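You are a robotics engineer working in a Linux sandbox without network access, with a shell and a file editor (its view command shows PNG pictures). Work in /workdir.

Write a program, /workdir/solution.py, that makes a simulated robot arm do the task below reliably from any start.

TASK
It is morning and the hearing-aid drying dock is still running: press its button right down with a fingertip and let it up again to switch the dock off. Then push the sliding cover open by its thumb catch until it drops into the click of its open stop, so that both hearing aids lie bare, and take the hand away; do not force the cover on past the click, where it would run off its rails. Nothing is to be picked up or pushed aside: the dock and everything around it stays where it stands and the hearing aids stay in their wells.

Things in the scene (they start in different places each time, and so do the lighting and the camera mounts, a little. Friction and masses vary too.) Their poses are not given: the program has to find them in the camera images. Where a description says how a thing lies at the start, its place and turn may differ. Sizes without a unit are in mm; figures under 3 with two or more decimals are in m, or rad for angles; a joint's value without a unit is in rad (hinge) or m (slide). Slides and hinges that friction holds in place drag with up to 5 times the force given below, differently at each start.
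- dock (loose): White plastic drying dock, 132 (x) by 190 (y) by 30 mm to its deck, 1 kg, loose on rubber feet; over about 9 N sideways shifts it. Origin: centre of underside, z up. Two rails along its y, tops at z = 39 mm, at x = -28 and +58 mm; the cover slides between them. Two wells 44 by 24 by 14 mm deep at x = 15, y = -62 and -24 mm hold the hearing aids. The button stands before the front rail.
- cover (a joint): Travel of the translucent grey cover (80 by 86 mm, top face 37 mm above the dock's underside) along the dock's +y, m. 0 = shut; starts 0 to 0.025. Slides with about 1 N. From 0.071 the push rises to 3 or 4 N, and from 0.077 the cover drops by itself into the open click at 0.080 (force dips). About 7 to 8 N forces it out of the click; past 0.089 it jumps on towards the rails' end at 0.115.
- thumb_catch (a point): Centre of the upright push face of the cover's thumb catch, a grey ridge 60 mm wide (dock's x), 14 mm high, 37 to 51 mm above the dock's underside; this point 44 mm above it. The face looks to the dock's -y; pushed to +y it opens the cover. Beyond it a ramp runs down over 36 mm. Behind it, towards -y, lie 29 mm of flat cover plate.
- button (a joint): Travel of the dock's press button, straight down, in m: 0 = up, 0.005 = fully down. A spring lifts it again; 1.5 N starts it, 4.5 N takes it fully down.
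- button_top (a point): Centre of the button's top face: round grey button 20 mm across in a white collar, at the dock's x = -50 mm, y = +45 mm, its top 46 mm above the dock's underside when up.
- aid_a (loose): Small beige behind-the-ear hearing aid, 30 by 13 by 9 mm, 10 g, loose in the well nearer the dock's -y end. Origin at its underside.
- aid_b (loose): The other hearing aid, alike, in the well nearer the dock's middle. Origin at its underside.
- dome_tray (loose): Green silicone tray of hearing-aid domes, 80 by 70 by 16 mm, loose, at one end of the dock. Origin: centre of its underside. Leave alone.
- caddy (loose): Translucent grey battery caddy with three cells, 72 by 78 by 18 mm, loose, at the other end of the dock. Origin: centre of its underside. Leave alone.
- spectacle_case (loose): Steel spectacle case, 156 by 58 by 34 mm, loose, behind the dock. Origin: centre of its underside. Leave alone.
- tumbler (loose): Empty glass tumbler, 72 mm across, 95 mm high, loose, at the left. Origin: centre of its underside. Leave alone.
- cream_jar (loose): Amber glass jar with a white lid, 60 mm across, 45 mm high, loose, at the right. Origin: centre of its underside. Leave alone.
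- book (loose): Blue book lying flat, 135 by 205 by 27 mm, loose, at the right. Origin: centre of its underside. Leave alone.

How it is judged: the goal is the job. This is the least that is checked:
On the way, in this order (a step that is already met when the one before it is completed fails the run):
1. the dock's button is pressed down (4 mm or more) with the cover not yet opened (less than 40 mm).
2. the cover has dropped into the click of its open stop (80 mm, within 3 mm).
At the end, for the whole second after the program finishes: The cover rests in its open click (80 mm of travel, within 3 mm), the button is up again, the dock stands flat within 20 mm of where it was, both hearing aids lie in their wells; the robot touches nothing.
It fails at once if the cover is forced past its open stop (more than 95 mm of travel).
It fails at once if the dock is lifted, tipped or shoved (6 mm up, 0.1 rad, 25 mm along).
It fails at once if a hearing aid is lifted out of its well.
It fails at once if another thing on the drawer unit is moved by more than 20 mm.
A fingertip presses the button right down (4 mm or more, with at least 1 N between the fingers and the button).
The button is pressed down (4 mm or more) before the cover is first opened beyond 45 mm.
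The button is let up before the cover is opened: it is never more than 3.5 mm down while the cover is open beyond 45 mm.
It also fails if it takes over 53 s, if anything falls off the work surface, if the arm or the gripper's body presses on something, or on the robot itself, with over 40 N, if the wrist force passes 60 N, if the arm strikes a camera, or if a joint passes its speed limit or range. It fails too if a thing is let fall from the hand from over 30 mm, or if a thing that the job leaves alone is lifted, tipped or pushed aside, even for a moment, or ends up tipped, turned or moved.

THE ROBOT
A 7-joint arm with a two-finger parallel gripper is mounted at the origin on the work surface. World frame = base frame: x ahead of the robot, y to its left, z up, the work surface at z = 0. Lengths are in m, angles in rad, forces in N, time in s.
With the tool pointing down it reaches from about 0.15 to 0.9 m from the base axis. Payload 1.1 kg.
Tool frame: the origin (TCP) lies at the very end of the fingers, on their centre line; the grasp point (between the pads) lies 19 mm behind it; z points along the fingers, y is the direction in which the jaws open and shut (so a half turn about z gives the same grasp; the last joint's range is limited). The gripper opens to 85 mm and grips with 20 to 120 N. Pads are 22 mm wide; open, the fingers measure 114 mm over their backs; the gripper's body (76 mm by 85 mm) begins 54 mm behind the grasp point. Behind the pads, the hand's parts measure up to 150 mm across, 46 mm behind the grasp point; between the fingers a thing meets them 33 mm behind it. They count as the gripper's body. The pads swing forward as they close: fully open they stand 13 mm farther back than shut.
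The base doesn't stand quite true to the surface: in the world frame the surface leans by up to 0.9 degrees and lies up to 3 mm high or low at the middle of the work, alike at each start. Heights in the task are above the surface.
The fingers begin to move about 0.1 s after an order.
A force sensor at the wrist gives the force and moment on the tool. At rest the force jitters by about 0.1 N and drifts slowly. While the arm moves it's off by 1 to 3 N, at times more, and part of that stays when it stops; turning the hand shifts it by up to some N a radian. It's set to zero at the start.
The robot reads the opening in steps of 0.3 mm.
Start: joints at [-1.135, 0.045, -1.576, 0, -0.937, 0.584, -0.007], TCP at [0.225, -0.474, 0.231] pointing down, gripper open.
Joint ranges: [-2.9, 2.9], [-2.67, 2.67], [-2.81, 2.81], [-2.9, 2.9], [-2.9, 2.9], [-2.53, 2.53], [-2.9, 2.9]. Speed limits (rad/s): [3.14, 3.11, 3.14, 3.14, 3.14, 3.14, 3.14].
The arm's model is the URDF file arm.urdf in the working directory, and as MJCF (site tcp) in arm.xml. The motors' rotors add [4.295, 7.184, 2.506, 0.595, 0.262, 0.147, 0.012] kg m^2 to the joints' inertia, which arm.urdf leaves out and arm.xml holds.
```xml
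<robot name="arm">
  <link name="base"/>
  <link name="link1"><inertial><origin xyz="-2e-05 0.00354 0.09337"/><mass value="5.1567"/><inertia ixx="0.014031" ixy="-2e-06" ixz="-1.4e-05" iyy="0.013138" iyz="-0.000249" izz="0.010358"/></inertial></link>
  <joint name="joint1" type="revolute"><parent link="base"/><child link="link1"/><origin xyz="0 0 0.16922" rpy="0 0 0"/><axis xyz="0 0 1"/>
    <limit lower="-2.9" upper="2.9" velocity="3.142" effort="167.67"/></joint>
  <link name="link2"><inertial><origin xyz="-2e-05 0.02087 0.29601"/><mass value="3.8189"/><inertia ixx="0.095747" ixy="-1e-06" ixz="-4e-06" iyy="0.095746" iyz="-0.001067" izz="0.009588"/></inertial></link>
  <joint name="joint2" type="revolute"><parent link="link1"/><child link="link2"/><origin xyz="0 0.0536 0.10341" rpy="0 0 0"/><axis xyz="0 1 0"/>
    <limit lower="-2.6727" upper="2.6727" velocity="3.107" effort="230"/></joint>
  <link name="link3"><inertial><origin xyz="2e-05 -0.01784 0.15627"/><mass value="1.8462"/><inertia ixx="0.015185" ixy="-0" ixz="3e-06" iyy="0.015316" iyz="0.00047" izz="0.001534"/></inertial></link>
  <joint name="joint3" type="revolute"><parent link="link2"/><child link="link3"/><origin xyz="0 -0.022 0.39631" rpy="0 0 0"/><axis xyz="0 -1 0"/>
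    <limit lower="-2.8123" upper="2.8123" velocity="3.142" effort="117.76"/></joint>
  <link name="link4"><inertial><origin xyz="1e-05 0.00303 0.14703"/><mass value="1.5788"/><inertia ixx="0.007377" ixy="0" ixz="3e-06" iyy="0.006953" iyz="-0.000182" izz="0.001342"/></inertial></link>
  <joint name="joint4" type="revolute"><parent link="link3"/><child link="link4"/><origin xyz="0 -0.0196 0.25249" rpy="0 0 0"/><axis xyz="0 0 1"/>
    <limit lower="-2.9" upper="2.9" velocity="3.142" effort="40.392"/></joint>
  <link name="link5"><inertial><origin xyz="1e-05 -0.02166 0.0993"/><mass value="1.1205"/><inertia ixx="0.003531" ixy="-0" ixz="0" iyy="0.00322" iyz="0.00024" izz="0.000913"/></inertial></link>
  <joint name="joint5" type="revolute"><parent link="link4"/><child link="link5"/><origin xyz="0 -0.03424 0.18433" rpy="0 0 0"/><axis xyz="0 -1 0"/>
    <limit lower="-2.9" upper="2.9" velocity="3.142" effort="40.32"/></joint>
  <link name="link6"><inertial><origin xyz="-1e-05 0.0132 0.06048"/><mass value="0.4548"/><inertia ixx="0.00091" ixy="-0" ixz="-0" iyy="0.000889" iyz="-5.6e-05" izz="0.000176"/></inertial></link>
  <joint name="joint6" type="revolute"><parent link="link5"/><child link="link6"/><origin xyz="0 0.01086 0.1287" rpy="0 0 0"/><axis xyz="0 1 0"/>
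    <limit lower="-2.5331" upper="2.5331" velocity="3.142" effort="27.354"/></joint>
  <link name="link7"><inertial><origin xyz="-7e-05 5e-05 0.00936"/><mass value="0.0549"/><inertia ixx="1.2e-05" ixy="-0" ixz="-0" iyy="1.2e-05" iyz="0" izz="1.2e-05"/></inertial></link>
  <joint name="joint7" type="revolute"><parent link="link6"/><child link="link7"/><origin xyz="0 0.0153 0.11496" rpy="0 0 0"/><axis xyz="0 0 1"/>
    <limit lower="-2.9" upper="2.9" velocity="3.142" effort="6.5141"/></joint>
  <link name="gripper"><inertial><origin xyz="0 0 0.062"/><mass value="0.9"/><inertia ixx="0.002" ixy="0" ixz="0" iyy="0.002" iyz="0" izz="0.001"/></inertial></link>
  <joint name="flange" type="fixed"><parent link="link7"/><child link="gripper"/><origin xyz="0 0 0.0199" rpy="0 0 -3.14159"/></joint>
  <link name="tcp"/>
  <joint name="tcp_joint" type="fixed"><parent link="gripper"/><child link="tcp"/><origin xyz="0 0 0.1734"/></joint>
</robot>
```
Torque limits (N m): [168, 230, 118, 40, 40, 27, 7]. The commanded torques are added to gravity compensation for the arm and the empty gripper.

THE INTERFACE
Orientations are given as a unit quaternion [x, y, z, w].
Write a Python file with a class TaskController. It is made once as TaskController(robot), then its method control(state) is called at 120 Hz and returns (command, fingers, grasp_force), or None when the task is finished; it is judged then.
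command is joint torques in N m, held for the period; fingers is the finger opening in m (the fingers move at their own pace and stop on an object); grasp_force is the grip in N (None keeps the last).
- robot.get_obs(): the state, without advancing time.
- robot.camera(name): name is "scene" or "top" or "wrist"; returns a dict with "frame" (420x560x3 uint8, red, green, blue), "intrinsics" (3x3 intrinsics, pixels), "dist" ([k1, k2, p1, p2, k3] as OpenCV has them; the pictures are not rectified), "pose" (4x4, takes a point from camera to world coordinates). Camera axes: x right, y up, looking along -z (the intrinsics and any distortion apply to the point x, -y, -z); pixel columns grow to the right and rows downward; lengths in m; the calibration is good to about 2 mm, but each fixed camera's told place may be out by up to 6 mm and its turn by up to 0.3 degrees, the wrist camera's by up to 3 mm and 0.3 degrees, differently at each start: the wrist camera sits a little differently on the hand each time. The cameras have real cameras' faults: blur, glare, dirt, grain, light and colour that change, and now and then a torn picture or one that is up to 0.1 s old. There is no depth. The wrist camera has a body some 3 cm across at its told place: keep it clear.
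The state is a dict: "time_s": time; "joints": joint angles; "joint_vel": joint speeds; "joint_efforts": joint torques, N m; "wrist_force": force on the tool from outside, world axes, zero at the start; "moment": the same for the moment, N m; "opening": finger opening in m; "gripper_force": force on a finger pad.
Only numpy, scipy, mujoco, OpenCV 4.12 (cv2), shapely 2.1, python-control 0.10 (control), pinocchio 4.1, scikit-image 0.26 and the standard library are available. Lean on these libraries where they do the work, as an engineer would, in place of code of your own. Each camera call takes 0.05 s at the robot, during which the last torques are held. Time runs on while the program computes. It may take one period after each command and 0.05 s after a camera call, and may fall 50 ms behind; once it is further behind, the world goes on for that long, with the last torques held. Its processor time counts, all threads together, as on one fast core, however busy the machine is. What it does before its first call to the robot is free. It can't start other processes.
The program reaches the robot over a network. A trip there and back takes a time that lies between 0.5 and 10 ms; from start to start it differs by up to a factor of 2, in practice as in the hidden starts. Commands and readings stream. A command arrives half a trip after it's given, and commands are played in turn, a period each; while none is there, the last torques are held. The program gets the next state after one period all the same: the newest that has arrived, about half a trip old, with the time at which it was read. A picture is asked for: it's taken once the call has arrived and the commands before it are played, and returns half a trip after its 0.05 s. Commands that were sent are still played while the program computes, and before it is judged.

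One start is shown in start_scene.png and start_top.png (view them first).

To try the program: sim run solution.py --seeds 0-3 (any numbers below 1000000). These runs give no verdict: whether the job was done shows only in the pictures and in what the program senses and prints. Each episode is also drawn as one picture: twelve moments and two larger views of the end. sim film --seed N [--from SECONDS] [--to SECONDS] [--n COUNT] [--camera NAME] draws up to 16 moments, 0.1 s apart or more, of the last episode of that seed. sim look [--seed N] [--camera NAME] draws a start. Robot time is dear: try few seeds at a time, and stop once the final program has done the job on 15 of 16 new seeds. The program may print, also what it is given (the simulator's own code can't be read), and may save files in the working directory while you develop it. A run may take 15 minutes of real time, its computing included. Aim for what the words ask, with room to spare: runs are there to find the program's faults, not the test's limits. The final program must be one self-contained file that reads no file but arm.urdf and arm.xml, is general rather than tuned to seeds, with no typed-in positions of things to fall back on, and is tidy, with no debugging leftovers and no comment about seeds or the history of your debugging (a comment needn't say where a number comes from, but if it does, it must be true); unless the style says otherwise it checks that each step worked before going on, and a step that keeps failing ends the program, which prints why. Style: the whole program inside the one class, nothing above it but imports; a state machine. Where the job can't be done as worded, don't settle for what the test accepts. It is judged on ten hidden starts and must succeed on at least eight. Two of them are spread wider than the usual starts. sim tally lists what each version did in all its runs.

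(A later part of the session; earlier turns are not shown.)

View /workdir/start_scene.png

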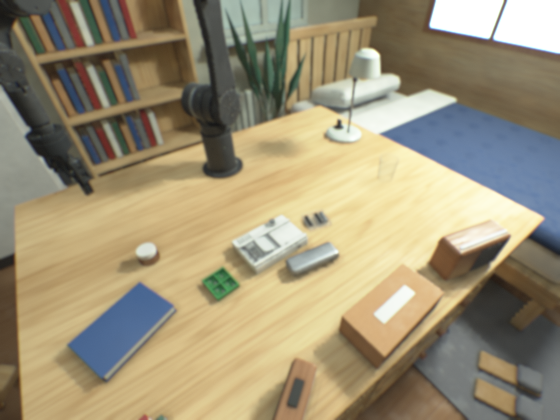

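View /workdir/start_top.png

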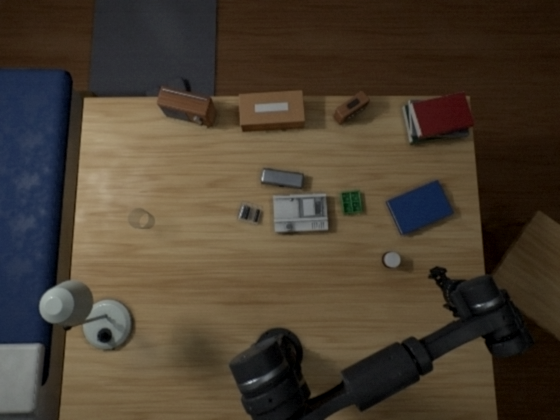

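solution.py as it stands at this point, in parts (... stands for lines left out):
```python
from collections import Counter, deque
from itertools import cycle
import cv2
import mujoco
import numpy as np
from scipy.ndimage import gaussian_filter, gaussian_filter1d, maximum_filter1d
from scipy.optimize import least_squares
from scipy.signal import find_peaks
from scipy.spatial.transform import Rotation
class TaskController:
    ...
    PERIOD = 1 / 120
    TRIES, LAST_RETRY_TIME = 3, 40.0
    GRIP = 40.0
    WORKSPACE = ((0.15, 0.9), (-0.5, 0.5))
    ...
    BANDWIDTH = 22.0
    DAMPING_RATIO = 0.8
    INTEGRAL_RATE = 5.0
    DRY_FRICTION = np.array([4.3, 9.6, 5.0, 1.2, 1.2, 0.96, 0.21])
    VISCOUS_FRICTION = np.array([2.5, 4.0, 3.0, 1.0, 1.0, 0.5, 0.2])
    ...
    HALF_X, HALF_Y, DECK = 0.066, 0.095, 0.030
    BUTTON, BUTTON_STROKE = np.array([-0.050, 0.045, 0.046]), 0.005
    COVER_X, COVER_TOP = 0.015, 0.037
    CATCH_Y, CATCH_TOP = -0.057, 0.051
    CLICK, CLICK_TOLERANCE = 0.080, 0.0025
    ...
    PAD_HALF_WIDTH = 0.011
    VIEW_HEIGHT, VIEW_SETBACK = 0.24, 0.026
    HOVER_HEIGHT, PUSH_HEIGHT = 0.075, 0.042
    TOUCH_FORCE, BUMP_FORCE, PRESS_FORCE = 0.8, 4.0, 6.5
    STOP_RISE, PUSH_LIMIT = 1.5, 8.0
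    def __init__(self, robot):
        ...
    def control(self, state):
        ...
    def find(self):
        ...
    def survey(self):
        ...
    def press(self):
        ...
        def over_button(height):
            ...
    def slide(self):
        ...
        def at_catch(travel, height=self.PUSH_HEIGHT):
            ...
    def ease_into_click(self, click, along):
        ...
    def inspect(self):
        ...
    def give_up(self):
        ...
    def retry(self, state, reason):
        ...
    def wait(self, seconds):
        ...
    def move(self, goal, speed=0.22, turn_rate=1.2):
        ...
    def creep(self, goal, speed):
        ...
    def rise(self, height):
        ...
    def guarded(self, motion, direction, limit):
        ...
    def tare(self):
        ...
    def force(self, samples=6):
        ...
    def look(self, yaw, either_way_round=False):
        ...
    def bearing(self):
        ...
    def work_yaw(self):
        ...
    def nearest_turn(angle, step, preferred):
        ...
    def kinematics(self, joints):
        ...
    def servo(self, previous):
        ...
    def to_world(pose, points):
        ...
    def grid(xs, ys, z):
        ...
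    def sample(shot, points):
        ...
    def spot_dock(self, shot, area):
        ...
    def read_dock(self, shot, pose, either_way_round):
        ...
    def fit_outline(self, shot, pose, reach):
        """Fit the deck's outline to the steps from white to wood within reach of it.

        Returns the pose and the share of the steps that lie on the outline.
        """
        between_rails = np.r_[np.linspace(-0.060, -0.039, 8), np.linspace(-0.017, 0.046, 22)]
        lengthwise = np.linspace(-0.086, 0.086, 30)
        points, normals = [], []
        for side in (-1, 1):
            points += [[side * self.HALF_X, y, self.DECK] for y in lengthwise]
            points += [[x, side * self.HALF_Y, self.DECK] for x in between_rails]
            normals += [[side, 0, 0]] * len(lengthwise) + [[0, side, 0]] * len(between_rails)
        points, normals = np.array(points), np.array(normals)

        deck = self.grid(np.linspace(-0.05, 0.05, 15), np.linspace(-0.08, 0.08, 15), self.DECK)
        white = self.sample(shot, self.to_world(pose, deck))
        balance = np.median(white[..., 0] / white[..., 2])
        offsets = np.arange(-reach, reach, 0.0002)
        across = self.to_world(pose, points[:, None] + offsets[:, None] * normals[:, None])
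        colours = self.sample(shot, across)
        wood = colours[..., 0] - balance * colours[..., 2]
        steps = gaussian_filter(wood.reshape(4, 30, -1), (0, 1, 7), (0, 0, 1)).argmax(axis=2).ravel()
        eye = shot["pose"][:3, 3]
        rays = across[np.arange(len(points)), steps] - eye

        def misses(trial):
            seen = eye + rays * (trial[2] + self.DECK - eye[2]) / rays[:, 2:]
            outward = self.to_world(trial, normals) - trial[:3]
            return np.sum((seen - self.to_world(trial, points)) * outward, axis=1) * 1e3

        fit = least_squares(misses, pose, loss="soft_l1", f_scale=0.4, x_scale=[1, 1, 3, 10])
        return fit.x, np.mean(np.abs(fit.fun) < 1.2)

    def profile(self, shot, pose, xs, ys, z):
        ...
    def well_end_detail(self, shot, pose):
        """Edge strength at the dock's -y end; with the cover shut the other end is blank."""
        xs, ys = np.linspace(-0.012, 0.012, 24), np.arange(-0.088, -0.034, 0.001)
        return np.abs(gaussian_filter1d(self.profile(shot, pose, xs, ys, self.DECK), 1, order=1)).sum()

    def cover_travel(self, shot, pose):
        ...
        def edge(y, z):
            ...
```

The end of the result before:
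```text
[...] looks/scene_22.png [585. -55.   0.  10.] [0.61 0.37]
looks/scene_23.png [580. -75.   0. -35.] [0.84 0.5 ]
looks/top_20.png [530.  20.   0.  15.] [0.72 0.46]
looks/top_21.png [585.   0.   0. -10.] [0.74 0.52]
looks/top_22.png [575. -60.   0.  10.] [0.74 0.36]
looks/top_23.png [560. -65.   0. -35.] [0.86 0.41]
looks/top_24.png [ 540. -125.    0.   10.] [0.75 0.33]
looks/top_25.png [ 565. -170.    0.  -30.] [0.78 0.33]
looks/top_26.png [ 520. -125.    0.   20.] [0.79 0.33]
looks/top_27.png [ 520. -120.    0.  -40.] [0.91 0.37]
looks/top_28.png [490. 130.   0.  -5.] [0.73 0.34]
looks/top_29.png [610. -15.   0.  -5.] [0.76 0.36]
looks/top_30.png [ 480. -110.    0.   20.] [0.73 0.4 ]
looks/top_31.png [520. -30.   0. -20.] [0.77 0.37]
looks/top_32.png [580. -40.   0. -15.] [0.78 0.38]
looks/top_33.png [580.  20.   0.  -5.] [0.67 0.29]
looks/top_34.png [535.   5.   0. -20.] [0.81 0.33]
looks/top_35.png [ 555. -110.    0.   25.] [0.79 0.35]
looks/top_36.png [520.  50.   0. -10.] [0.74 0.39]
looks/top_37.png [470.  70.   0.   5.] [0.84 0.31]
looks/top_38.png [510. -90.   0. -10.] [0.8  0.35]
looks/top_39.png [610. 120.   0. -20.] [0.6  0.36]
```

```bash
cd /workdir; sed -i 's/np.arange(-0.088, -0.034, 0.001)/np.arange(-0.080, -0.034, 0.001)/' solution.py
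python - <<'E'
s=open('solution.py').read()
s=s.replace('''        wood = colours[..., 0] - balance * colours[..., 2]
        steps = gaussian_filter(wood.reshape(4, 30, -1), (0, 1, 7), (0, 0, 1)).argmax(axis=2).ravel()''','''        wood = (colours[..., 0] - balance * colours[..., 2]).reshape(4, -1, len(offsets))
        steps = gaussian_filter(wood, (0, 1, 7), order=(0, 0, 1)).argmax(axis=2).ravel()''')
open('solution.py','w').write(s)
E
cat solution.py devtail.py > dev.py; cat >> dev.py <<'E'
    n1=0;n2=0
    def ease_into_click(s,c,a):
        s.n1+=1
        if s.n1>1: yield from super().ease_into_click(c,a)
    def spot_dock(s,sh,a):
        s.n2+=1
        return None if s.n2==1 else super().spot_dock(sh,a)
E
sim run dev.py --seeds 39; cat solution.py
```

```text
seed 39: ran (38.53 s, 0.14 s of it while the program computed)
  peaks (forces smoothed over 0.04 s; joint_speed as a share of its limit): {'wrist_N': 9.12, 'joint_speed': 0.7}
  printed:
    trying again: the fixed cameras do not show the dock
    view [606.1, 115.1, 1.2, -20.6]
    view [606.3, 114.2, 1.9, -20.6]
    button pressed 5.1 mm with 7.0 N and let up
    view [606.2, 114.2, 1.8, -20.6]
    cover at 67.4 mm, dock moved 0.0 mm
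    trying again: the cover is short of its click
    view [606.3, 114.2, 1.9, -20.6]
    cover at 79.4 mm, dock moved 0.0 mm
    done: the button was pressed and the cover rests in its click
    id 167896
seed 39 drawn, picture: /workdir/pics/film_12_39.png
1 run
from collections import Counter, deque
from itertools import cycle

import cv2
import mujoco
import numpy as np
from scipy.ndimage import gaussian_filter, gaussian_filter1d, maximum_filter1d
from scipy.optimize import least_squares
from scipy.signal import find_peaks
from scipy.spatial.transform import Rotation


class TaskController:
    """Switches the drying dock off and slides its cover into the open click.

    A state machine. Each state is a generator that yields once per control
    period and returns the name of the next state:

        find -> survey -> press -> slide -> inspect -> done

    A state whose check fails is tried again; one that keeps failing leads to
    give_up. Poses of the hand and of the dock are (x, y, z, yaw), and the hand
    points straight down with its fingers shut. Units are m, rad, N and s.
    """

    PERIOD = 1 / 120
    TRIES, LAST_RETRY_TIME = 3, 40.0
    GRIP = 40.0
    WORKSPACE = ((0.15, 0.9), (-0.5, 0.5))

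    # Arm servo. The joint friction was read off logged torques.
    BANDWIDTH = 22.0
    DAMPING_RATIO = 0.8
    INTEGRAL_RATE = 5.0
    DRY_FRICTION = np.array([4.3, 9.6, 5.0, 1.2, 1.2, 0.96, 0.21])
    VISCOUS_FRICTION = np.array([2.5, 4.0, 3.0, 1.0, 1.0, 0.5, 0.2])

    # The dock, in its own frame; CATCH_Y is the push face with the cover shut.
    HALF_X, HALF_Y, DECK = 0.066, 0.095, 0.030
    BUTTON, BUTTON_STROKE = np.array([-0.050, 0.045, 0.046]), 0.005
    COVER_X, COVER_TOP = 0.015, 0.037
    CATCH_Y, CATCH_TOP = -0.057, 0.051
    CLICK, CLICK_TOLERANCE = 0.080, 0.0025

    # The hand at work.
    PAD_HALF_WIDTH = 0.011
    VIEW_HEIGHT, VIEW_SETBACK = 0.24, 0.026
    HOVER_HEIGHT, PUSH_HEIGHT = 0.075, 0.042
    TOUCH_FORCE, BUMP_FORCE, PRESS_FORCE = 0.8, 4.0, 6.5
    STOP_RISE, PUSH_LIMIT = 1.5, 8.0

    def __init__(self, robot):
        self.robot = robot
        self.model = mujoco.MjModel.from_xml_path("arm.xml")
        self.model.opt.gravity[:] = 0
        self.data = mujoco.MjData(self.model)
        self.states = {"find": self.find, "survey": self.survey, "press": self.press,
                       "slide": self.slide, "inspect": self.inspect, "give_up": self.give_up}
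        self.active = self.find()
        self.failures = Counter()
        self.fixed_cameras = cycle(("top", "scene"))
        self.forces = deque(maxlen=36)
        self.force_offset = np.zeros(3)
        self.obs = self.tcp = self.home = self.target = self.q_ref = None
        self.v_ref = np.zeros(7)
        self.integral = np.zeros(7)
        self.dock = self.reference_view = None

    def control(self, state):
        self.obs = state
        self.forces.append(state["wrist_force"])
        self.tcp, turn, _ = self.kinematics(state["joints"])
        if self.target is None:
            self.q_ref = np.array(state["joints"])
            self.home = self.target = np.r_[self.tcp, np.arctan2(turn[1, 0], turn[0, 0])]
        previous = self.target
        try:
            next(self.active)
        except StopIteration as ended:
            if ended.value == "done":
                return None
            self.active = self.states[ended.value]()
        return self.servo(previous), 0.0, self.GRIP

    # ---------------------------------------------------------------- states

    def find(self):
        """With the arm out of the way, place the dock roughly with a fixed camera."""
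        yield from self.move(self.home)
        yield from self.wait(0.15)
        self.dock = self.spot_dock(self.robot.camera(next(self.fixed_cameras)), self.WORKSPACE)
        if self.dock is None:
            return self.retry("find", "the fixed cameras do not show the dock")
        return "survey"

    def survey(self):
        """Place the dock with two opposed wrist views, whose mounting errors cancel."""
        middle = self.nearest_turn(self.dock[3], np.pi / 2, self.bearing())
        yaws = sorted((middle - np.pi / 2, middle + np.pi / 2),
                      key=lambda yaw: abs(yaw - self.target[3]))
        poses = []
        for yaw in yaws:
            pose, _ = yield from self.look(yaw, either_way_round=True)
            if pose is None:
                return self.retry("find", "the wrist camera does not show the dock")
            poses.append(pose)
            self.dock = pose
        gap = poses[1] - poses[0]
        if np.hypot(*gap[:2]) > 0.016 or abs(gap[3]) > 0.03:
            return self.retry("survey", "the two views of the dock disagree")
        self.dock = np.mean(poses, axis=0)
        self.reference_view = yaws[-1], poses[-1]
        return "press"

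    def press(self):
        """Press the button until it bottoms, then let it up."""
        yaw = self.work_yaw()

        def over_button(height):
            return np.r_[self.to_world(self.dock, self.BUTTON + [0, 0, height]), yaw]

        yield from self.move(over_button(0.030))
        yield from self.move(over_button(0.009))
        yield from self.tare()
        top = self.tcp[2]
        for _ in self.creep(over_button(-0.014), 0.005):
            if self.force()[2] < self.TOUCH_FORCE:
                top = self.tcp[2]
            if self.force()[2] > self.PRESS_FORCE:
                break
            yield
        load = self.force()[2]
        yield from self.wait(0.25)
        bottom = followed_to = self.tcp[2]
        for _ in self.creep(self.target + [0, 0, 0.008, 0], 0.010):
            if self.force()[2] > self.TOUCH_FORCE:
                followed_to = self.tcp[2]
            yield
        yield from self.rise(self.HOVER_HEIGHT)
        if load <= self.PRESS_FORCE or not 0.003 < top - bottom < 0.008:
            return self.retry("survey", "the button's full stroke was not felt")
        if followed_to - bottom < 0.0025:
            return self.retry("press", "the button did not follow the fingertip up")
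        print(f"button pressed {(top - bottom) * 1e3:.1f} mm with {load:.1f} N and let up")
        self.dock[2] = bottom + self.BUTTON_STROKE - self.BUTTON[2]
        return "slide"

    def slide(self):
        """Push the thumb catch with the side of the fingertips as far as the click."""
        yaw = self.work_yaw()
        along = np.array([-np.sin(self.dock[3]), np.cos(self.dock[3]), 0])

        def at_catch(travel, height=self.PUSH_HEIGHT):
            y = self.CATCH_Y + travel - self.PAD_HALF_WIDTH
            return np.r_[self.to_world(self.dock, [self.COVER_X, y, height]), yaw]

        start = -0.006  # behind the catch even when the cover is quite shut
        yield from self.move(at_catch(start, self.HOVER_HEIGHT))
        yield from self.tare()
        free = yield from self.guarded(self.move(at_catch(start), 0.025), [0, 0, -1], self.BUMP_FORCE)
        if free:
            yield from self.tare()
            run_up = self.move(at_catch(self.CLICK - 0.013), 0.020)
            free = yield from self.guarded(run_up, along, self.PUSH_LIMIT)
            if free:
                yield from self.ease_into_click(at_catch(self.CLICK), along)
            yield from self.move(self.target - 0.006 * np.r_[along, 0], 0.012)
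        yield from self.rise(self.HOVER_HEIGHT)
        return "inspect" if free else self.retry("inspect", "the fingertips were blocked")

    def ease_into_click(self, click, along):
        """Creep over the detent; stop as soon as the force climbs out of its dip."""
        dip = np.inf
        for _ in self.creep(click + 0.0025 * np.r_[along, 0], 0.004):
            push, to_go = -self.force() @ along, (click[:3] - self.tcp) @ along
            if to_go < 0.0045:
                dip = min(dip, -self.force(18) @ along)
            if push > self.PUSH_LIMIT or (to_go < 0.002 and push > dip + self.STOP_RISE):
                return
            yield

    def inspect(self):
        """With the hand away, see that the cover is in its click and the dock has stayed."""
        yaw, before = self.reference_view
        pose, shot = yield from self.look(yaw)
        if pose is None:
            return self.retry("inspect", "the wrist camera does not show the dock")
        travel, shift = self.cover_travel(shot, pose), np.hypot(*(pose - before)[:2])
        print(f"cover at {travel * 1e3:.1f} mm, dock moved {shift * 1e3:.1f} mm")
        if shift > 0.005:
            return self.retry("inspect", "the dock has shifted")
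        if travel > self.CLICK + self.CLICK_TOLERANCE:
            return self.retry("inspect", "the cover is past its click")
        if travel < self.CLICK - self.CLICK_TOLERANCE:
            self.dock[:2] += (pose - before)[:2]
            self.reference_view = yaw, pose
            return self.retry("slide", "the cover is short of its click")
        print("done: the button was pressed and the cover rests in its click")
        return "done"

    def give_up(self):
        """Take the hand away and stop."""
        yield from self.rise(self.VIEW_HEIGHT)
        return "done"

    def retry(self, state, reason):
        """Count a failed check and name the state to go on with."""
        self.failures[reason] += 1
        if self.failures[reason] >= self.TRIES or self.obs["time_s"] > self.LAST_RETRY_TIME:
            print(f"giving up: {reason}")
            return "give_up"
        print(f"trying again: {reason}")
        return state

    # ---------------------------------------------------------------- motion

    def wait(self, seconds):
        for _ in range(round(seconds / self.PERIOD)):
            yield

    def move(self, goal, speed=0.22, turn_rate=1.2):
        """Minimum-jerk straight move at no more than these mean speeds."""
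        start, span = self.target, goal - self.target
        distance = np.linalg.norm(span[:3])
        seconds = max(distance / speed, abs(span[3]) / turn_rate, 3 * np.sqrt(distance), 0.1)
        for u in np.linspace(0, 1, round(seconds / self.PERIOD)):
            self.target = start + span * u ** 3 * (10 - 15 * u + 6 * u ** 2)
            yield

    def creep(self, goal, speed):
        """Slow straight move at constant speed."""
        steps = int(np.linalg.norm((goal - self.target)[:3]) / speed / self.PERIOD)
        for pose in np.linspace(self.target, goal, steps + 2)[1:]:
            self.target = pose
            yield

    def rise(self, height):
        yield from self.move(self.target + [0, 0, max(height - self.target[2], 0), 0])

    def guarded(self, motion, direction, limit):
        """Run a motion; stop it and return False if it is resisted by more than the limit."""
        for _ in motion:
            if -self.force() @ direction > limit:
                return False
            yield
        return True

    def tare(self):
        """Stand still and take the force sensor's offset."""
        yield from self.wait(0.45)
        self.force_offset = np.mean(self.forces, axis=0)

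    def force(self, samples=6):
        """Force on the tool, averaged over the latest samples."""
        return np.mean(list(self.forces)[-samples:], axis=0) - self.force_offset

    def look(self, yaw, either_way_round=False):
        """View the dock from above; return its pose (None if not seen) and the picture."""
        place = self.dock[:2] - self.VIEW_SETBACK * np.array([np.cos(yaw), np.sin(yaw)])
        for step_back in (0, 0.02, 0.05):
            yield from self.move(np.r_[place, self.VIEW_HEIGHT + step_back, yaw])
            yield from self.wait(0.4)
            shot = self.robot.camera("wrist")
            pose = self.read_dock(shot, self.dock, either_way_round)
            if pose is not None:
                break
        return pose, shot

    def bearing(self):
        """The hand's yaw over the dock with the last joint in mid range."""
        return np.arctan2(self.dock[1], self.dock[0])

    def work_yaw(self):
        """The hand's yaw that puts the pads' width along the cover's travel."""
        preferred = self.bearing() + np.clip(self.target[3] - self.bearing(), -0.9, 0.9)
        return self.nearest_turn(self.dock[3] + np.pi / 2, np.pi, preferred)

    @staticmethod
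    def nearest_turn(angle, step, preferred):
        return angle + step * np.round((preferred - angle) / step)

    # ----------------------------------------------------------------- servo

    def kinematics(self, joints):
        """Position, rotation and Jacobian of the TCP."""
        self.data.qpos[:] = joints
        mujoco.mj_kinematics(self.model, self.data)
        mujoco.mj_comPos(self.model, self.data)
        site, jacobian = self.data.site("tcp"), np.zeros((6, 7))
        mujoco.mj_jacSite(self.model, self.data, jacobian[:3], jacobian[3:], site.id)
        return site.xpos.copy(), site.xmat.reshape(3, 3).copy(), jacobian

    def servo(self, previous):
        """Torques that follow the target: resolved rates, then computed torque."""
        position, turn, jacobian = self.kinematics(self.q_ref)
        wanted = Rotation.from_euler("xz", [np.pi, previous[3]]).as_matrix()
        drift = np.r_[previous[:3] - position, Rotation.from_matrix(wanted @ turn.T).as_rotvec()]
        rate = (self.target - previous) / self.PERIOD
        twist = np.r_[rate[:3], 0, 0, rate[3]] + 12 * drift
        v_ref = jacobian.T @ np.linalg.solve(jacobian @ jacobian.T + 1e-5 * np.eye(6), twist)
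        a_ref = np.clip((v_ref - self.v_ref) / self.PERIOD, -4, 4)
        error = self.q_ref - self.obs["joints"]
        self.q_ref, self.v_ref = self.q_ref + v_ref * self.PERIOD, v_ref

        self.integral = np.clip(self.integral + self.INTEGRAL_RATE * error * self.PERIOD, -0.03, 0.03)
        wanted_acceleration = (
            a_ref + self.BANDWIDTH ** 2 * (error + self.integral)
            + 2 * self.DAMPING_RATIO * self.BANDWIDTH * (v_ref - self.obs["joint_vel"]))
        self.data.qvel[:] = v_ref
        self.data.qacc[:] = wanted_acceleration
        mujoco.mj_inverse(self.model, self.data)
        friction = self.DRY_FRICTION * np.tanh(v_ref / 0.001) + self.VISCOUS_FRICTION * v_ref
        return self.data.qfrc_inverse + friction

    # ---------------------------------------------------------------- vision

    @staticmethod
    def to_world(pose, points):
        c, s = np.cos(pose[3]), np.sin(pose[3])
        return np.asarray(points) @ np.array([[c, s, 0], [-s, c, 0], [0, 0, 1]]) + pose[:3]

    @staticmethod
    def grid(xs, ys, z):
        """Level grid of points, a row for each y."""
        return np.stack(np.broadcast_arrays(xs[None, :], ys[:, None], z), axis=-1)

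    @staticmethod
    def sample(shot, points):
        """The picture's colours at a two-dimensional array of world points."""
        local = (points - shot["pose"][:3, 3]) @ shot["pose"][:3, :3] * [1, -1, -1]
        pixels, _ = cv2.projectPoints(local.reshape(-1, 3), np.zeros(3), np.zeros(3),
                                      shot["intrinsics"], shot["dist"])
        pixels = pixels.reshape(*points.shape[:2], 2).astype(np.float32)
        return cv2.remap(shot["frame"].astype(np.float32), pixels, None, cv2.INTER_LINEAR) + 4

    def spot_dock(self, shot, area):
        """Pose, but for a half turn, of a dock-sized patch paler than the wood; or None."""
        cell = 0.005
        points = self.grid(np.arange(*area[0], cell), np.arange(*area[1], cell), self.DECK)
        red, _, blue = np.moveaxis(np.log(self.sample(shot, points)), -1, 0)
        lit = red > np.median(red) - 0.5
        cool = blue - red - np.median((blue - red)[lit])
        pale = (np.interp(cool, [0, 0.3, 0.9, 1.1], [0, 1, 1, 0])
                * np.interp(red - np.median(red), [-0.9, -0.45], [0, 1]))
        span = np.arange(-28, 29) * cell
        yaws = np.radians(np.arange(-90, 90, 5))
        scores = []
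        for yaw in yaws:
            local = self.to_world(np.array([0, 0, 0, -yaw]), self.grid(span, span, 0))
            outside = (np.abs(local[..., :2]) - [self.HALF_X, self.HALF_Y]).max(axis=-1)
            body, rim = outside < 0, (outside > 0.004) & (outside < 0.02)
            scores.append(cv2.filter2D(pale, -1, body / body.sum() - rim / rim.sum()))
        turn, row, column = np.unravel_index(np.argmax(scores), np.shape(scores))
        if scores[turn][row, column] < 0.45:
            return None
        return np.r_[points[row, column, :2], 0, yaws[turn]]

    def read_dock(self, shot, pose, either_way_round):
        """Refine the dock's pose in a wrist picture; None if its outline is not there."""
        rough = self.spot_dock(shot, pose[:2, None] + [-0.17, 0.17])
        if rough is not None:
            pose = np.r_[rough[:3], self.nearest_turn(rough[3], np.pi, pose[3])]
        for reach in (0.016, 0.008):
            pose, _ = self.fit_outline(shot, pose, reach)
        if either_way_round:
            pose = max(pose, pose + [0, 0, 0, np.pi], key=lambda way: self.well_end_detail(shot, way))
        pose, support = self.fit_outline(shot, pose, 0.006)
        return pose if support > 0.78 and abs(pose[2]) < 0.012 else None

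    def fit_outline(self, shot, pose, reach):
        """Fit the deck's outline to the steps from white to wood within reach of it.

        Returns the pose and the share of the steps that lie on the outline.
        """
        between_rails = np.r_[np.linspace(-0.060, -0.039, 8), np.linspace(-0.017, 0.046, 22)]
        lengthwise = np.linspace(-0.086, 0.086, 30)
        points, normals = [], []
        for side in (-1, 1):
            points += [[side * self.HALF_X, y, self.DECK] for y in lengthwise]
            points += [[x, side * self.HALF_Y, self.DECK] for x in between_rails]
            normals += [[side, 0, 0]] * len(lengthwise) + [[0, side, 0]] * len(between_rails)
        points, normals = np.array(points), np.array(normals)

        deck = self.grid(np.linspace(-0.05, 0.05, 15), np.linspace(-0.08, 0.08, 15), self.DECK)
        white = self.sample(shot, self.to_world(pose, deck))
        balance = np.median(white[..., 0] / white[..., 2])
        offsets = np.arange(-reach, reach, 0.0002)
        across = self.to_world(pose, points[:, None] + offsets[:, None] * normals[:, None])
        colours = self.sample(shot, across)
        wood = (colours[..., 0] - balance * colours[..., 2]).reshape(4, -1, len(offsets))
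        steps = gaussian_filter(wood, (0, 1, 7), order=(0, 0, 1)).argmax(axis=2).ravel()
        eye = shot["pose"][:3, 3]
        rays = across[np.arange(len(points)), steps] - eye

        def misses(trial):
            seen = eye + rays * (trial[2] + self.DECK - eye[2]) / rays[:, 2:]
            outward = self.to_world(trial, normals) - trial[:3]
            return np.sum((seen - self.to_world(trial, points)) * outward, axis=1) * 1e3

        fit = least_squares(misses, pose, loss="soft_l1", f_scale=0.4, x_scale=[1, 1, 3, 10])
        return fit.x, np.mean(np.abs(fit.fun) < 1.2)

    def profile(self, shot, pose, xs, ys, z):
        """Log brightness along the dock's y, averaged over xs."""
        return np.log(self.sample(shot, self.to_world(pose, self.grid(xs, ys, z)))).mean(axis=(1, 2))

    def well_end_detail(self, shot, pose):
        """Edge strength at the dock's -y end; with the cover shut the other end is blank."""
        xs, ys = np.linspace(-0.012, 0.012, 24), np.arange(-0.080, -0.034, 0.001)
        return np.abs(gaussian_filter1d(self.profile(shot, pose, xs, ys, self.DECK), 1, order=1)).sum()

    def cover_travel(self, shot, pose):
        """The travel at which the catch's ridge, its plain ramp and the cover's end line up."""
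        step = 0.0002
        travels = np.arange(-0.003, 0.125, step)
        xs = self.COVER_X + np.linspace(-0.025, 0.025, 40)

        def edge(y, z):
            light = self.profile(shot, pose, xs, y + travels, z)
            return np.tanh(60 * gaussian_filter1d(light, 4, order=1))

        ridge = edge(self.CATCH_Y, self.CATCH_TOP)
        ramp_foot = -edge(self.CATCH_Y + 0.040, self.COVER_TOP)
        cover_end = edge(0, self.COVER_TOP)
        peaks, _ = find_peaks(ridge[travels < 0.095])
        clutter = [np.abs(ridge[peak + 35:peak + 170]).max() for peak in peaks]
        scores = (2 * ridge + maximum_filter1d(ramp_foot, 13) + maximum_filter1d(cover_end, 13))[peaks]
        return travels[peaks[np.argmax(scores - 2 * np.array(clutter))]]
```

```bash
cd /workdir; python - <<'E'
s=open('solution.py').read()
def rep(a,b):
    global s
    assert s.count(a)==1,a
    s=s.replace(a,b)
rep('''        clutter = [np.abs(ridge[peak + 35:peak + 170]).max() for peak in peaks]
''','''        ramp = slice(round(0.007 / step), round(0.034 / step))
        clutter = np.array([np.abs(ridge[peak:][ramp]).max() for peak in peaks])
''')
rep("2 * np.array(clutter)","2 * clutter")
rep("The picture's colours at a two-dimensional array of world points.","The picture's colours at a 2-D array of world points, lifted clear of zero.")
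open('solution.py','w').write(s)
E
sim run solution.py --seeds 100-107
```

```text
seed 100: ran (27.83 s)
  peaks (forces smoothed over 0.04 s; joint_speed as a share of its limit): {'wrist_N': 8.33, 'joint_speed': 0.7}
  printed:
    button pressed 5.1 mm with 6.6 N and let up
    cover at 79.0 mm, dock moved 0.1 mm
    done: the button was pressed and the cover rests in its click
seed 101: ran (27.16 s)
  peaks (forces smoothed over 0.04 s; joint_speed as a share of its limit): {'wrist_N': 9.65, 'joint_speed': 0.71}
  printed:
    button pressed 5.1 mm with 6.9 N and let up
    cover at 79.4 mm, dock moved 0.1 mm
    done: the button was pressed and the cover rests in its click
seed 102: ran (26.82 s)
  peaks (forces smoothed over 0.04 s; joint_speed as a share of its limit): {'wrist_N': 9.4, 'joint_speed': 0.71}
  printed:
    button pressed 5.1 mm with 7.2 N and let up
    cover at 79.4 mm, dock moved 0.1 mm
    done: the button was pressed and the cover rests in its click
seed 103: ran (27.22 s)
  peaks (forces smoothed over 0.04 s; joint_speed as a share of its limit): {'wrist_N': 9.03, 'joint_speed': 0.71}
  printed:
    button pressed 5.1 mm with 6.7 N and let up
    cover at 79.8 mm, dock moved 0.0 mm
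    done: the button was pressed and the cover rests in its click
seed 104: ran (27.67 s)
  peaks (forces smoothed over 0.04 s; joint_speed as a share of its limit): {'wrist_N': 9.12, 'joint_speed': 0.7}
  printed:
    button pressed 5.1 mm with 6.7 N and let up
    cover at 79.2 mm, dock moved 0.1 mm
    done: the button was pressed and the cover rests in its click
seed 105: ran (28.11 s)
  peaks (forces smoothed over 0.04 s; joint_speed as a share of its limit): {'wrist_N': 9.67, 'joint_speed': 0.71}
  printed:
    button pressed 5.1 mm with 6.8 N and let up
    cover at 79.6 mm, dock moved 0.0 mm
    done: the button was pressed and the cover rests in its click
seed 106: ran (27.7 s)
  peaks (forces smoothed over 0.04 s; joint_speed as a share of its limit): {'wrist_N': 8.88, 'joint_speed': 0.7}
  printed:
    button pressed 5.0 mm with 6.9 N and let up
    cover at 79.4 mm, dock moved 0.0 mm
    done: the button was pressed and the cover rests in its click
seed 107: ran (27.3 s)
  peaks (forces smoothed over 0.04 s; joint_speed as a share of its limit): {'wrist_N': 9.75, 'joint_speed': 0.7}
  printed:
    button pressed 5.0 mm with 7.2 N and let up
    cover at 79.8 mm, dock moved 0.2 mm
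    done: the button was pressed and the cover rests in its click
seed 100 drawn, picture: /workdir/pics/film_20_100.png
seed 101 drawn, picture: /workdir/pics/film_20_101.png
seed 102 drawn, picture: /workdir/pics/film_20_102.png
seed 103 drawn, picture: /workdir/pics/film_20_103.png
seed 104 drawn, picture: /workdir/pics/film_20_104.png
seed 105 drawn, picture: /workdir/pics/film_20_105.png
seed 106 drawn, picture: /workdir/pics/film_20_106.png
seed 107 drawn, picture: /workdir/pics/film_20_107.png
8 run
```

View /workdir/pics/film_20_105.png

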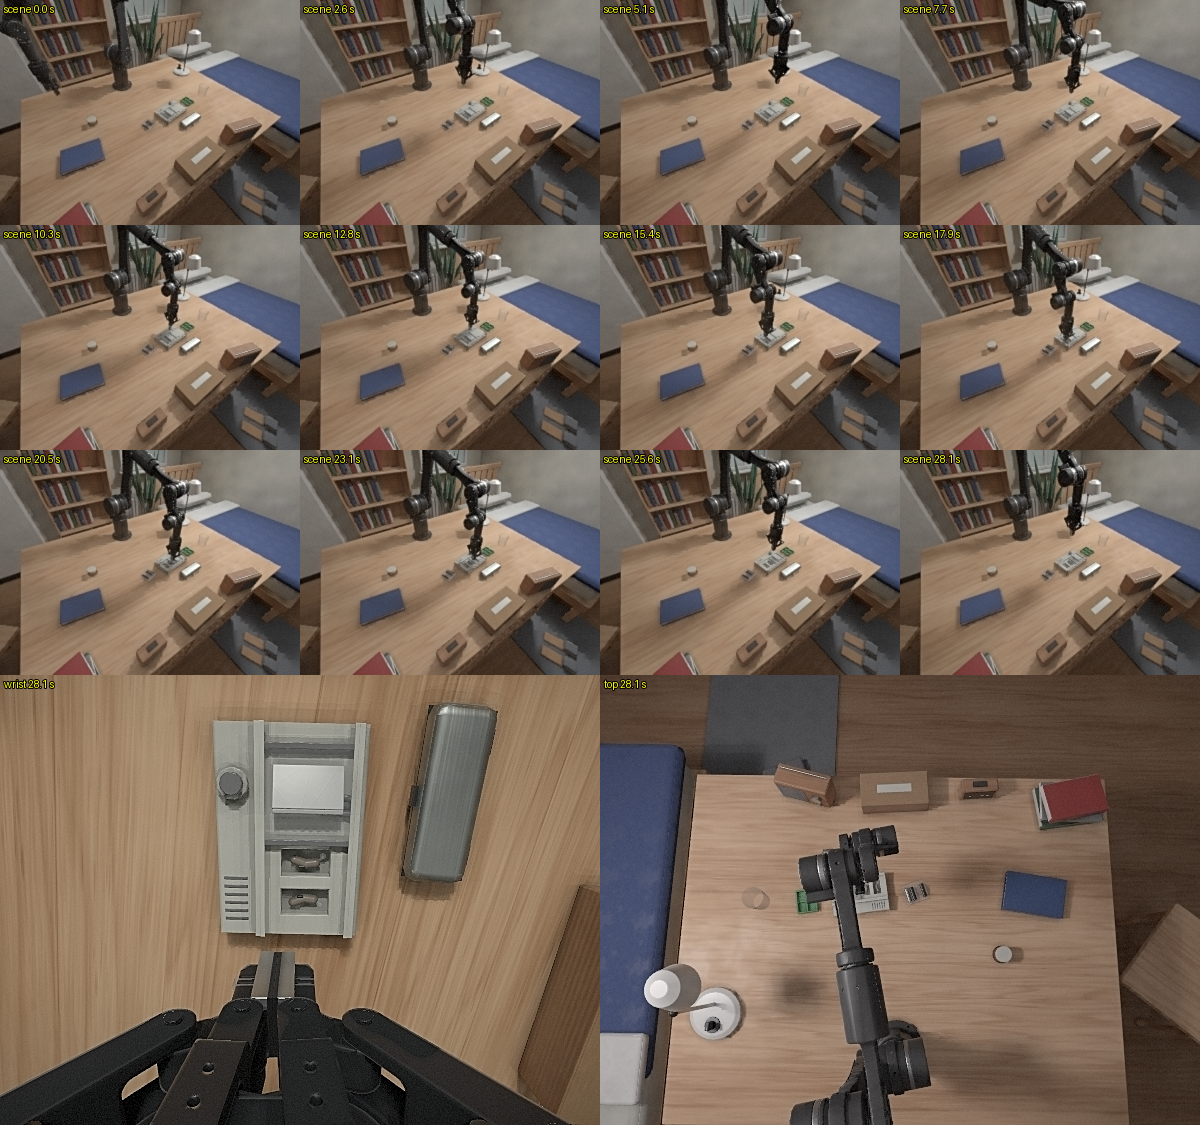

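```bash
cd /workdir; sim tally; sim run solution.py --seeds 108-115; python - <<'E'
import cv2,glob,numpy as np
im=[cv2.imread(sorted(glob.glob(f'pics/film_*_{s}.png'))[-1])[675:995,90:510] for s in range(100,116)]
cv2.imwrite('m.png',np.vstack([np.hstack(im[i:i+4]) for i in range(0,16,4)]))
E
```

View /workdir/m.png

```text
version 1, probe.py: 1 runs, on seeds 2; peak wrist force 0 N, highest fall 0 mm, largest shift of a thing to be left alone 0 mm
version 2, probe.py: 2 runs, on seeds 2-3; peak wrist force 0 N, highest fall 0 mm, largest shift of a thing to be left alone 0 mm
version 3, probe.py: 2 runs, on seeds 2-3; peak wrist force 4 N, highest fall 0 mm, largest shift of a thing to be left alone 0 mm
version 4, dev.py: 2 runs, on seeds 2-3; peak wrist force 10 N, highest fall 0 mm, largest shift of a thing to be left alone 0 mm
version 5, dev.py: 4 runs, on seeds 0,2,5-6; peak wrist force 9 N, highest fall 0 mm, largest shift of a thing to be left alone 0 mm
version 6, dev.py: 1 runs, on seeds 39; peak wrist force 9 N, highest fall 0 mm, largest shift of a thing to be left alone 0 mm
version 7, solution.py as it stands: 8 runs, on seeds 100-107; peak wrist force 10 N, highest fall 0 mm, largest shift of a thing to be left alone 0 mm
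seed 108: ran (27.03 s)
  peaks (forces smoothed over 0.04 s; joint_speed as a share of its limit): {'wrist_N': 9.15, 'joint_speed': 0.7}
  printed:
    button pressed 5.1 mm with 6.8 N and let up
    cover at 79.4 mm, dock moved 0.1 mm
    done: the button was pressed and the cover rests in its click
seed 109: ran (27.88 s)
  peaks (forces smoothed over 0.04 s; joint_speed as a share of its limit): {'wrist_N': 9.24, 'joint_speed': 0.71}
  printed:
    button pressed 5.1 mm with 7.1 N and let up
    cover at 79.8 mm, dock moved 0.3 mm
    done: the button was pressed and the cover rests in its click
seed 110: ran (28.11 s)
  peaks (forces smoothed over 0.04 s; joint_speed as a share of its limit): {'wrist_N': 9.1, 'joint_speed': 0.71}
  printed:
    button pressed 5.1 mm with 6.6 N and let up
    cover at 79.4 mm, dock moved 0.1 mm
    done: the button was pressed and the cover rests in its click
seed 111: ran (27.43 s)
  peaks (forces smoothed over 0.04 s; joint_speed as a share of its limit): {'wrist_N': 8.71, 'joint_speed': 0.7}
  printed:
    button pressed 5.0 mm with 6.7 N and let up
    cover at 79.6 mm, dock moved 0.0 mm
    done: the button was pressed and the cover rests in its click
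seed 112: ran (27.91 s)
  peaks (forces smoothed over 0.04 s; joint_speed as a share of its limit): {'wrist_N': 9.68, 'joint_speed': 0.71}
  printed:
    button pressed 5.1 mm with 6.9 N and let up
    cover at 79.6 mm, dock moved 0.1 mm
    done: the button was pressed and the cover rests in its click
seed 113: ran (27.27 s)
  peaks (forces smoothed over 0.04 s; joint_speed as a share of its limit): {'wrist_N': 9.45, 'joint_speed': 0.71}
  printed:
    button pressed 5.1 mm with 7.2 N and let up
    cover at 79.6 mm, dock moved 0.1 mm
    done: the button was pressed and the cover rests in its click
seed 114: ran (26.58 s)
  peaks (forces smoothed over 0.04 s; joint_speed as a share of its limit): {'wrist_N': 9.5, 'joint_speed': 0.7}
  printed:
    button pressed 5.1 mm with 6.9 N and let up
    cover at 79.4 mm, dock moved 0.2 mm
    done: the button was pressed and the cover rests in its click
seed 115: ran (27.03 s)
  peaks (forces smoothed over 0.04 s; joint_speed as a share of its limit): {'wrist_N': 9.55, 'joint_speed': 0.71}
  printed:
    button pressed 5.0 mm with 7.2 N and let up
    cover at 79.2 mm, dock moved 0.1 mm
    done: the button was pressed and the cover rests in its click
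seed 108 drawn, picture: /workdir/pics/film_28_108.png
seed 109 drawn, picture: /workdir/pics/film_28_109.png
seed 110 drawn, picture: /workdir/pics/film_28_110.png
seed 111 drawn, picture: /workdir/pics/film_28_111.png
seed 112 drawn, picture: /workdir/pics/film_28_112.png
seed 113 drawn, picture: /workdir/pics/film_28_113.png
seed 114 drawn, picture: /workdir/pics/film_28_114.png
seed 115 drawn, picture: /workdir/pics/film_28_115.png
8 run
```

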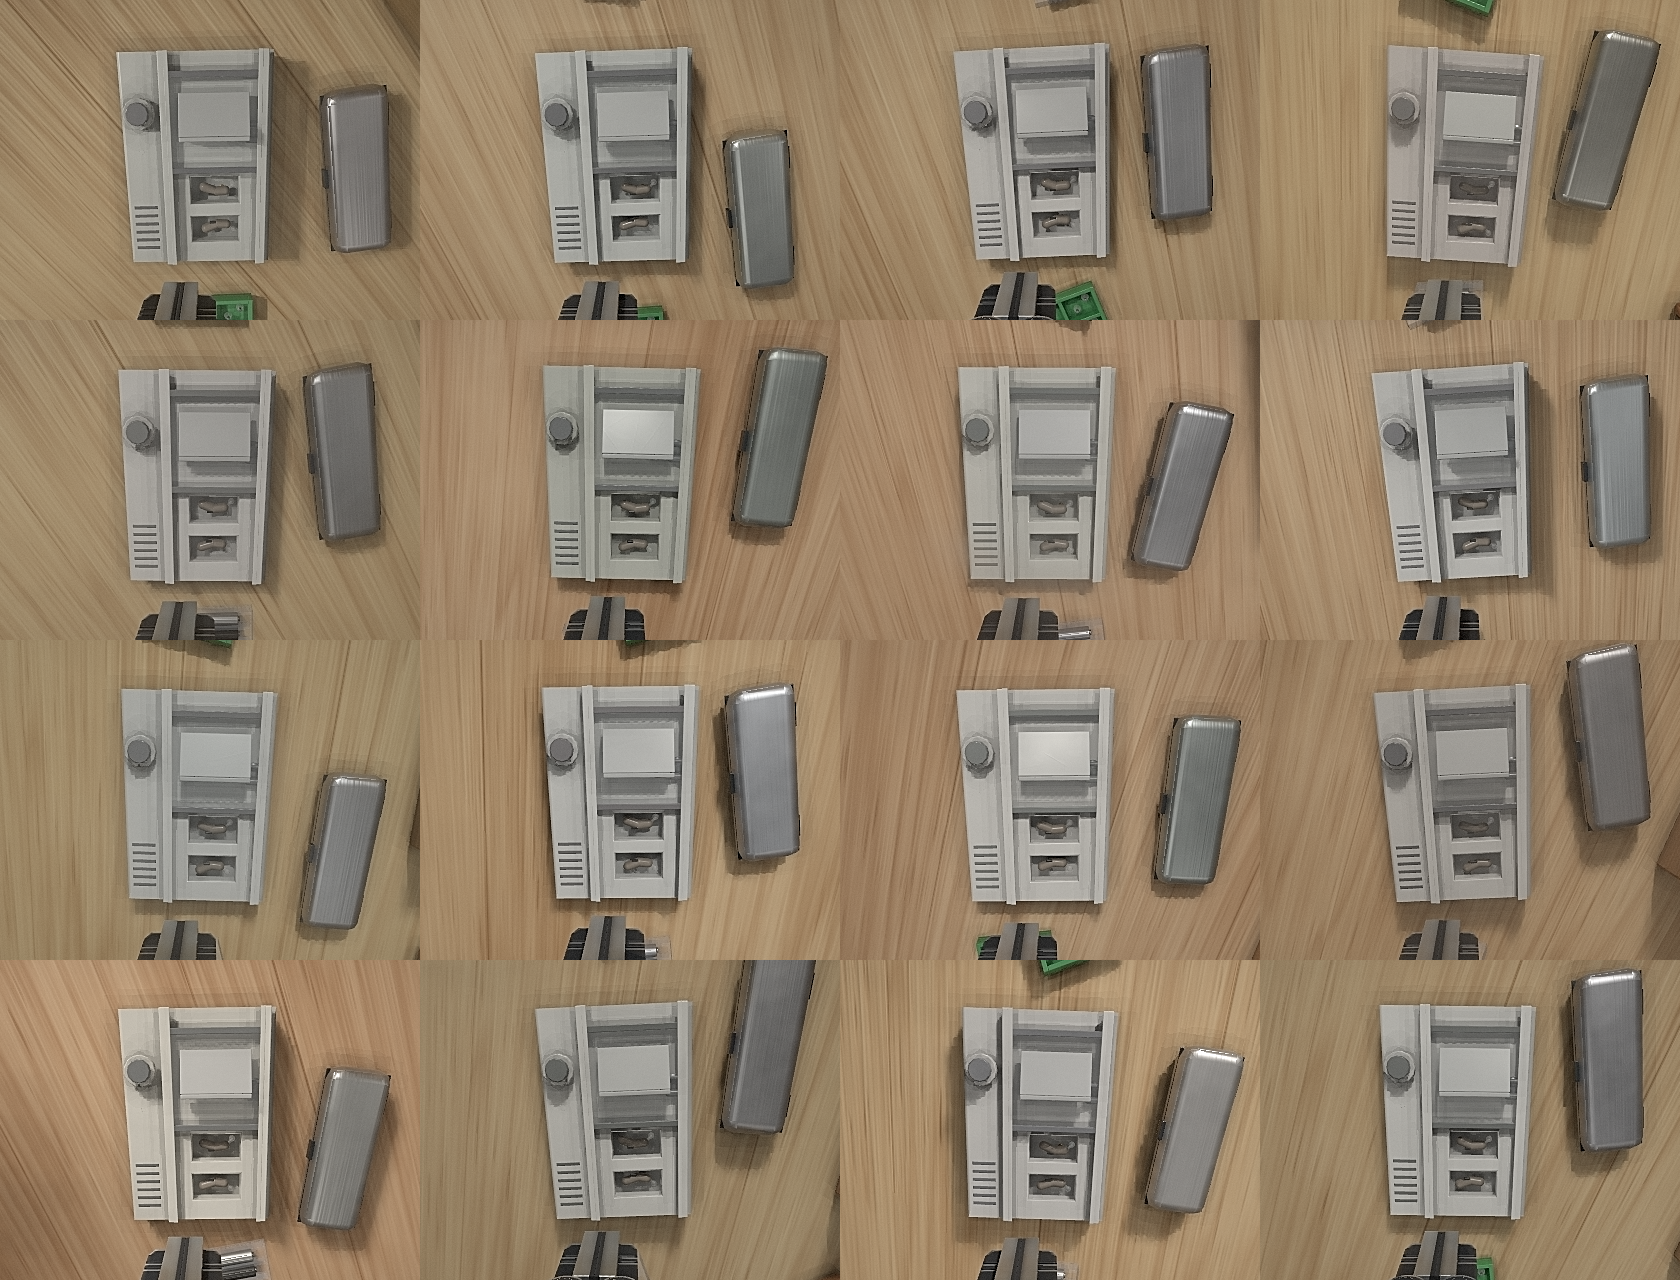

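```bash
cd /workdir; sim tally | tail -2; grep -nEi 'seed|pickle|open\(|debug' solution.py; python -c "import ast;print([type(n).__name__ for n in ast.parse(open('solution.py').read()).body])"
```

```text
version 6, dev.py: 1 runs, on seeds 39; peak wrist force 9 N, highest fall 0 mm, largest shift of a thing to be left alone 0 mm
version 7, solution.py as it stands: 16 runs, on seeds 100-115; peak wrist force 10 N, highest fall 0 mm, largest shift of a thing to be left alone 0 mm
['ImportFrom', 'ImportFrom', 'Import', 'Import', 'Import', 'ImportFrom', 'ImportFrom', 'ImportFrom', 'ImportFrom', 'ClassDef']
```

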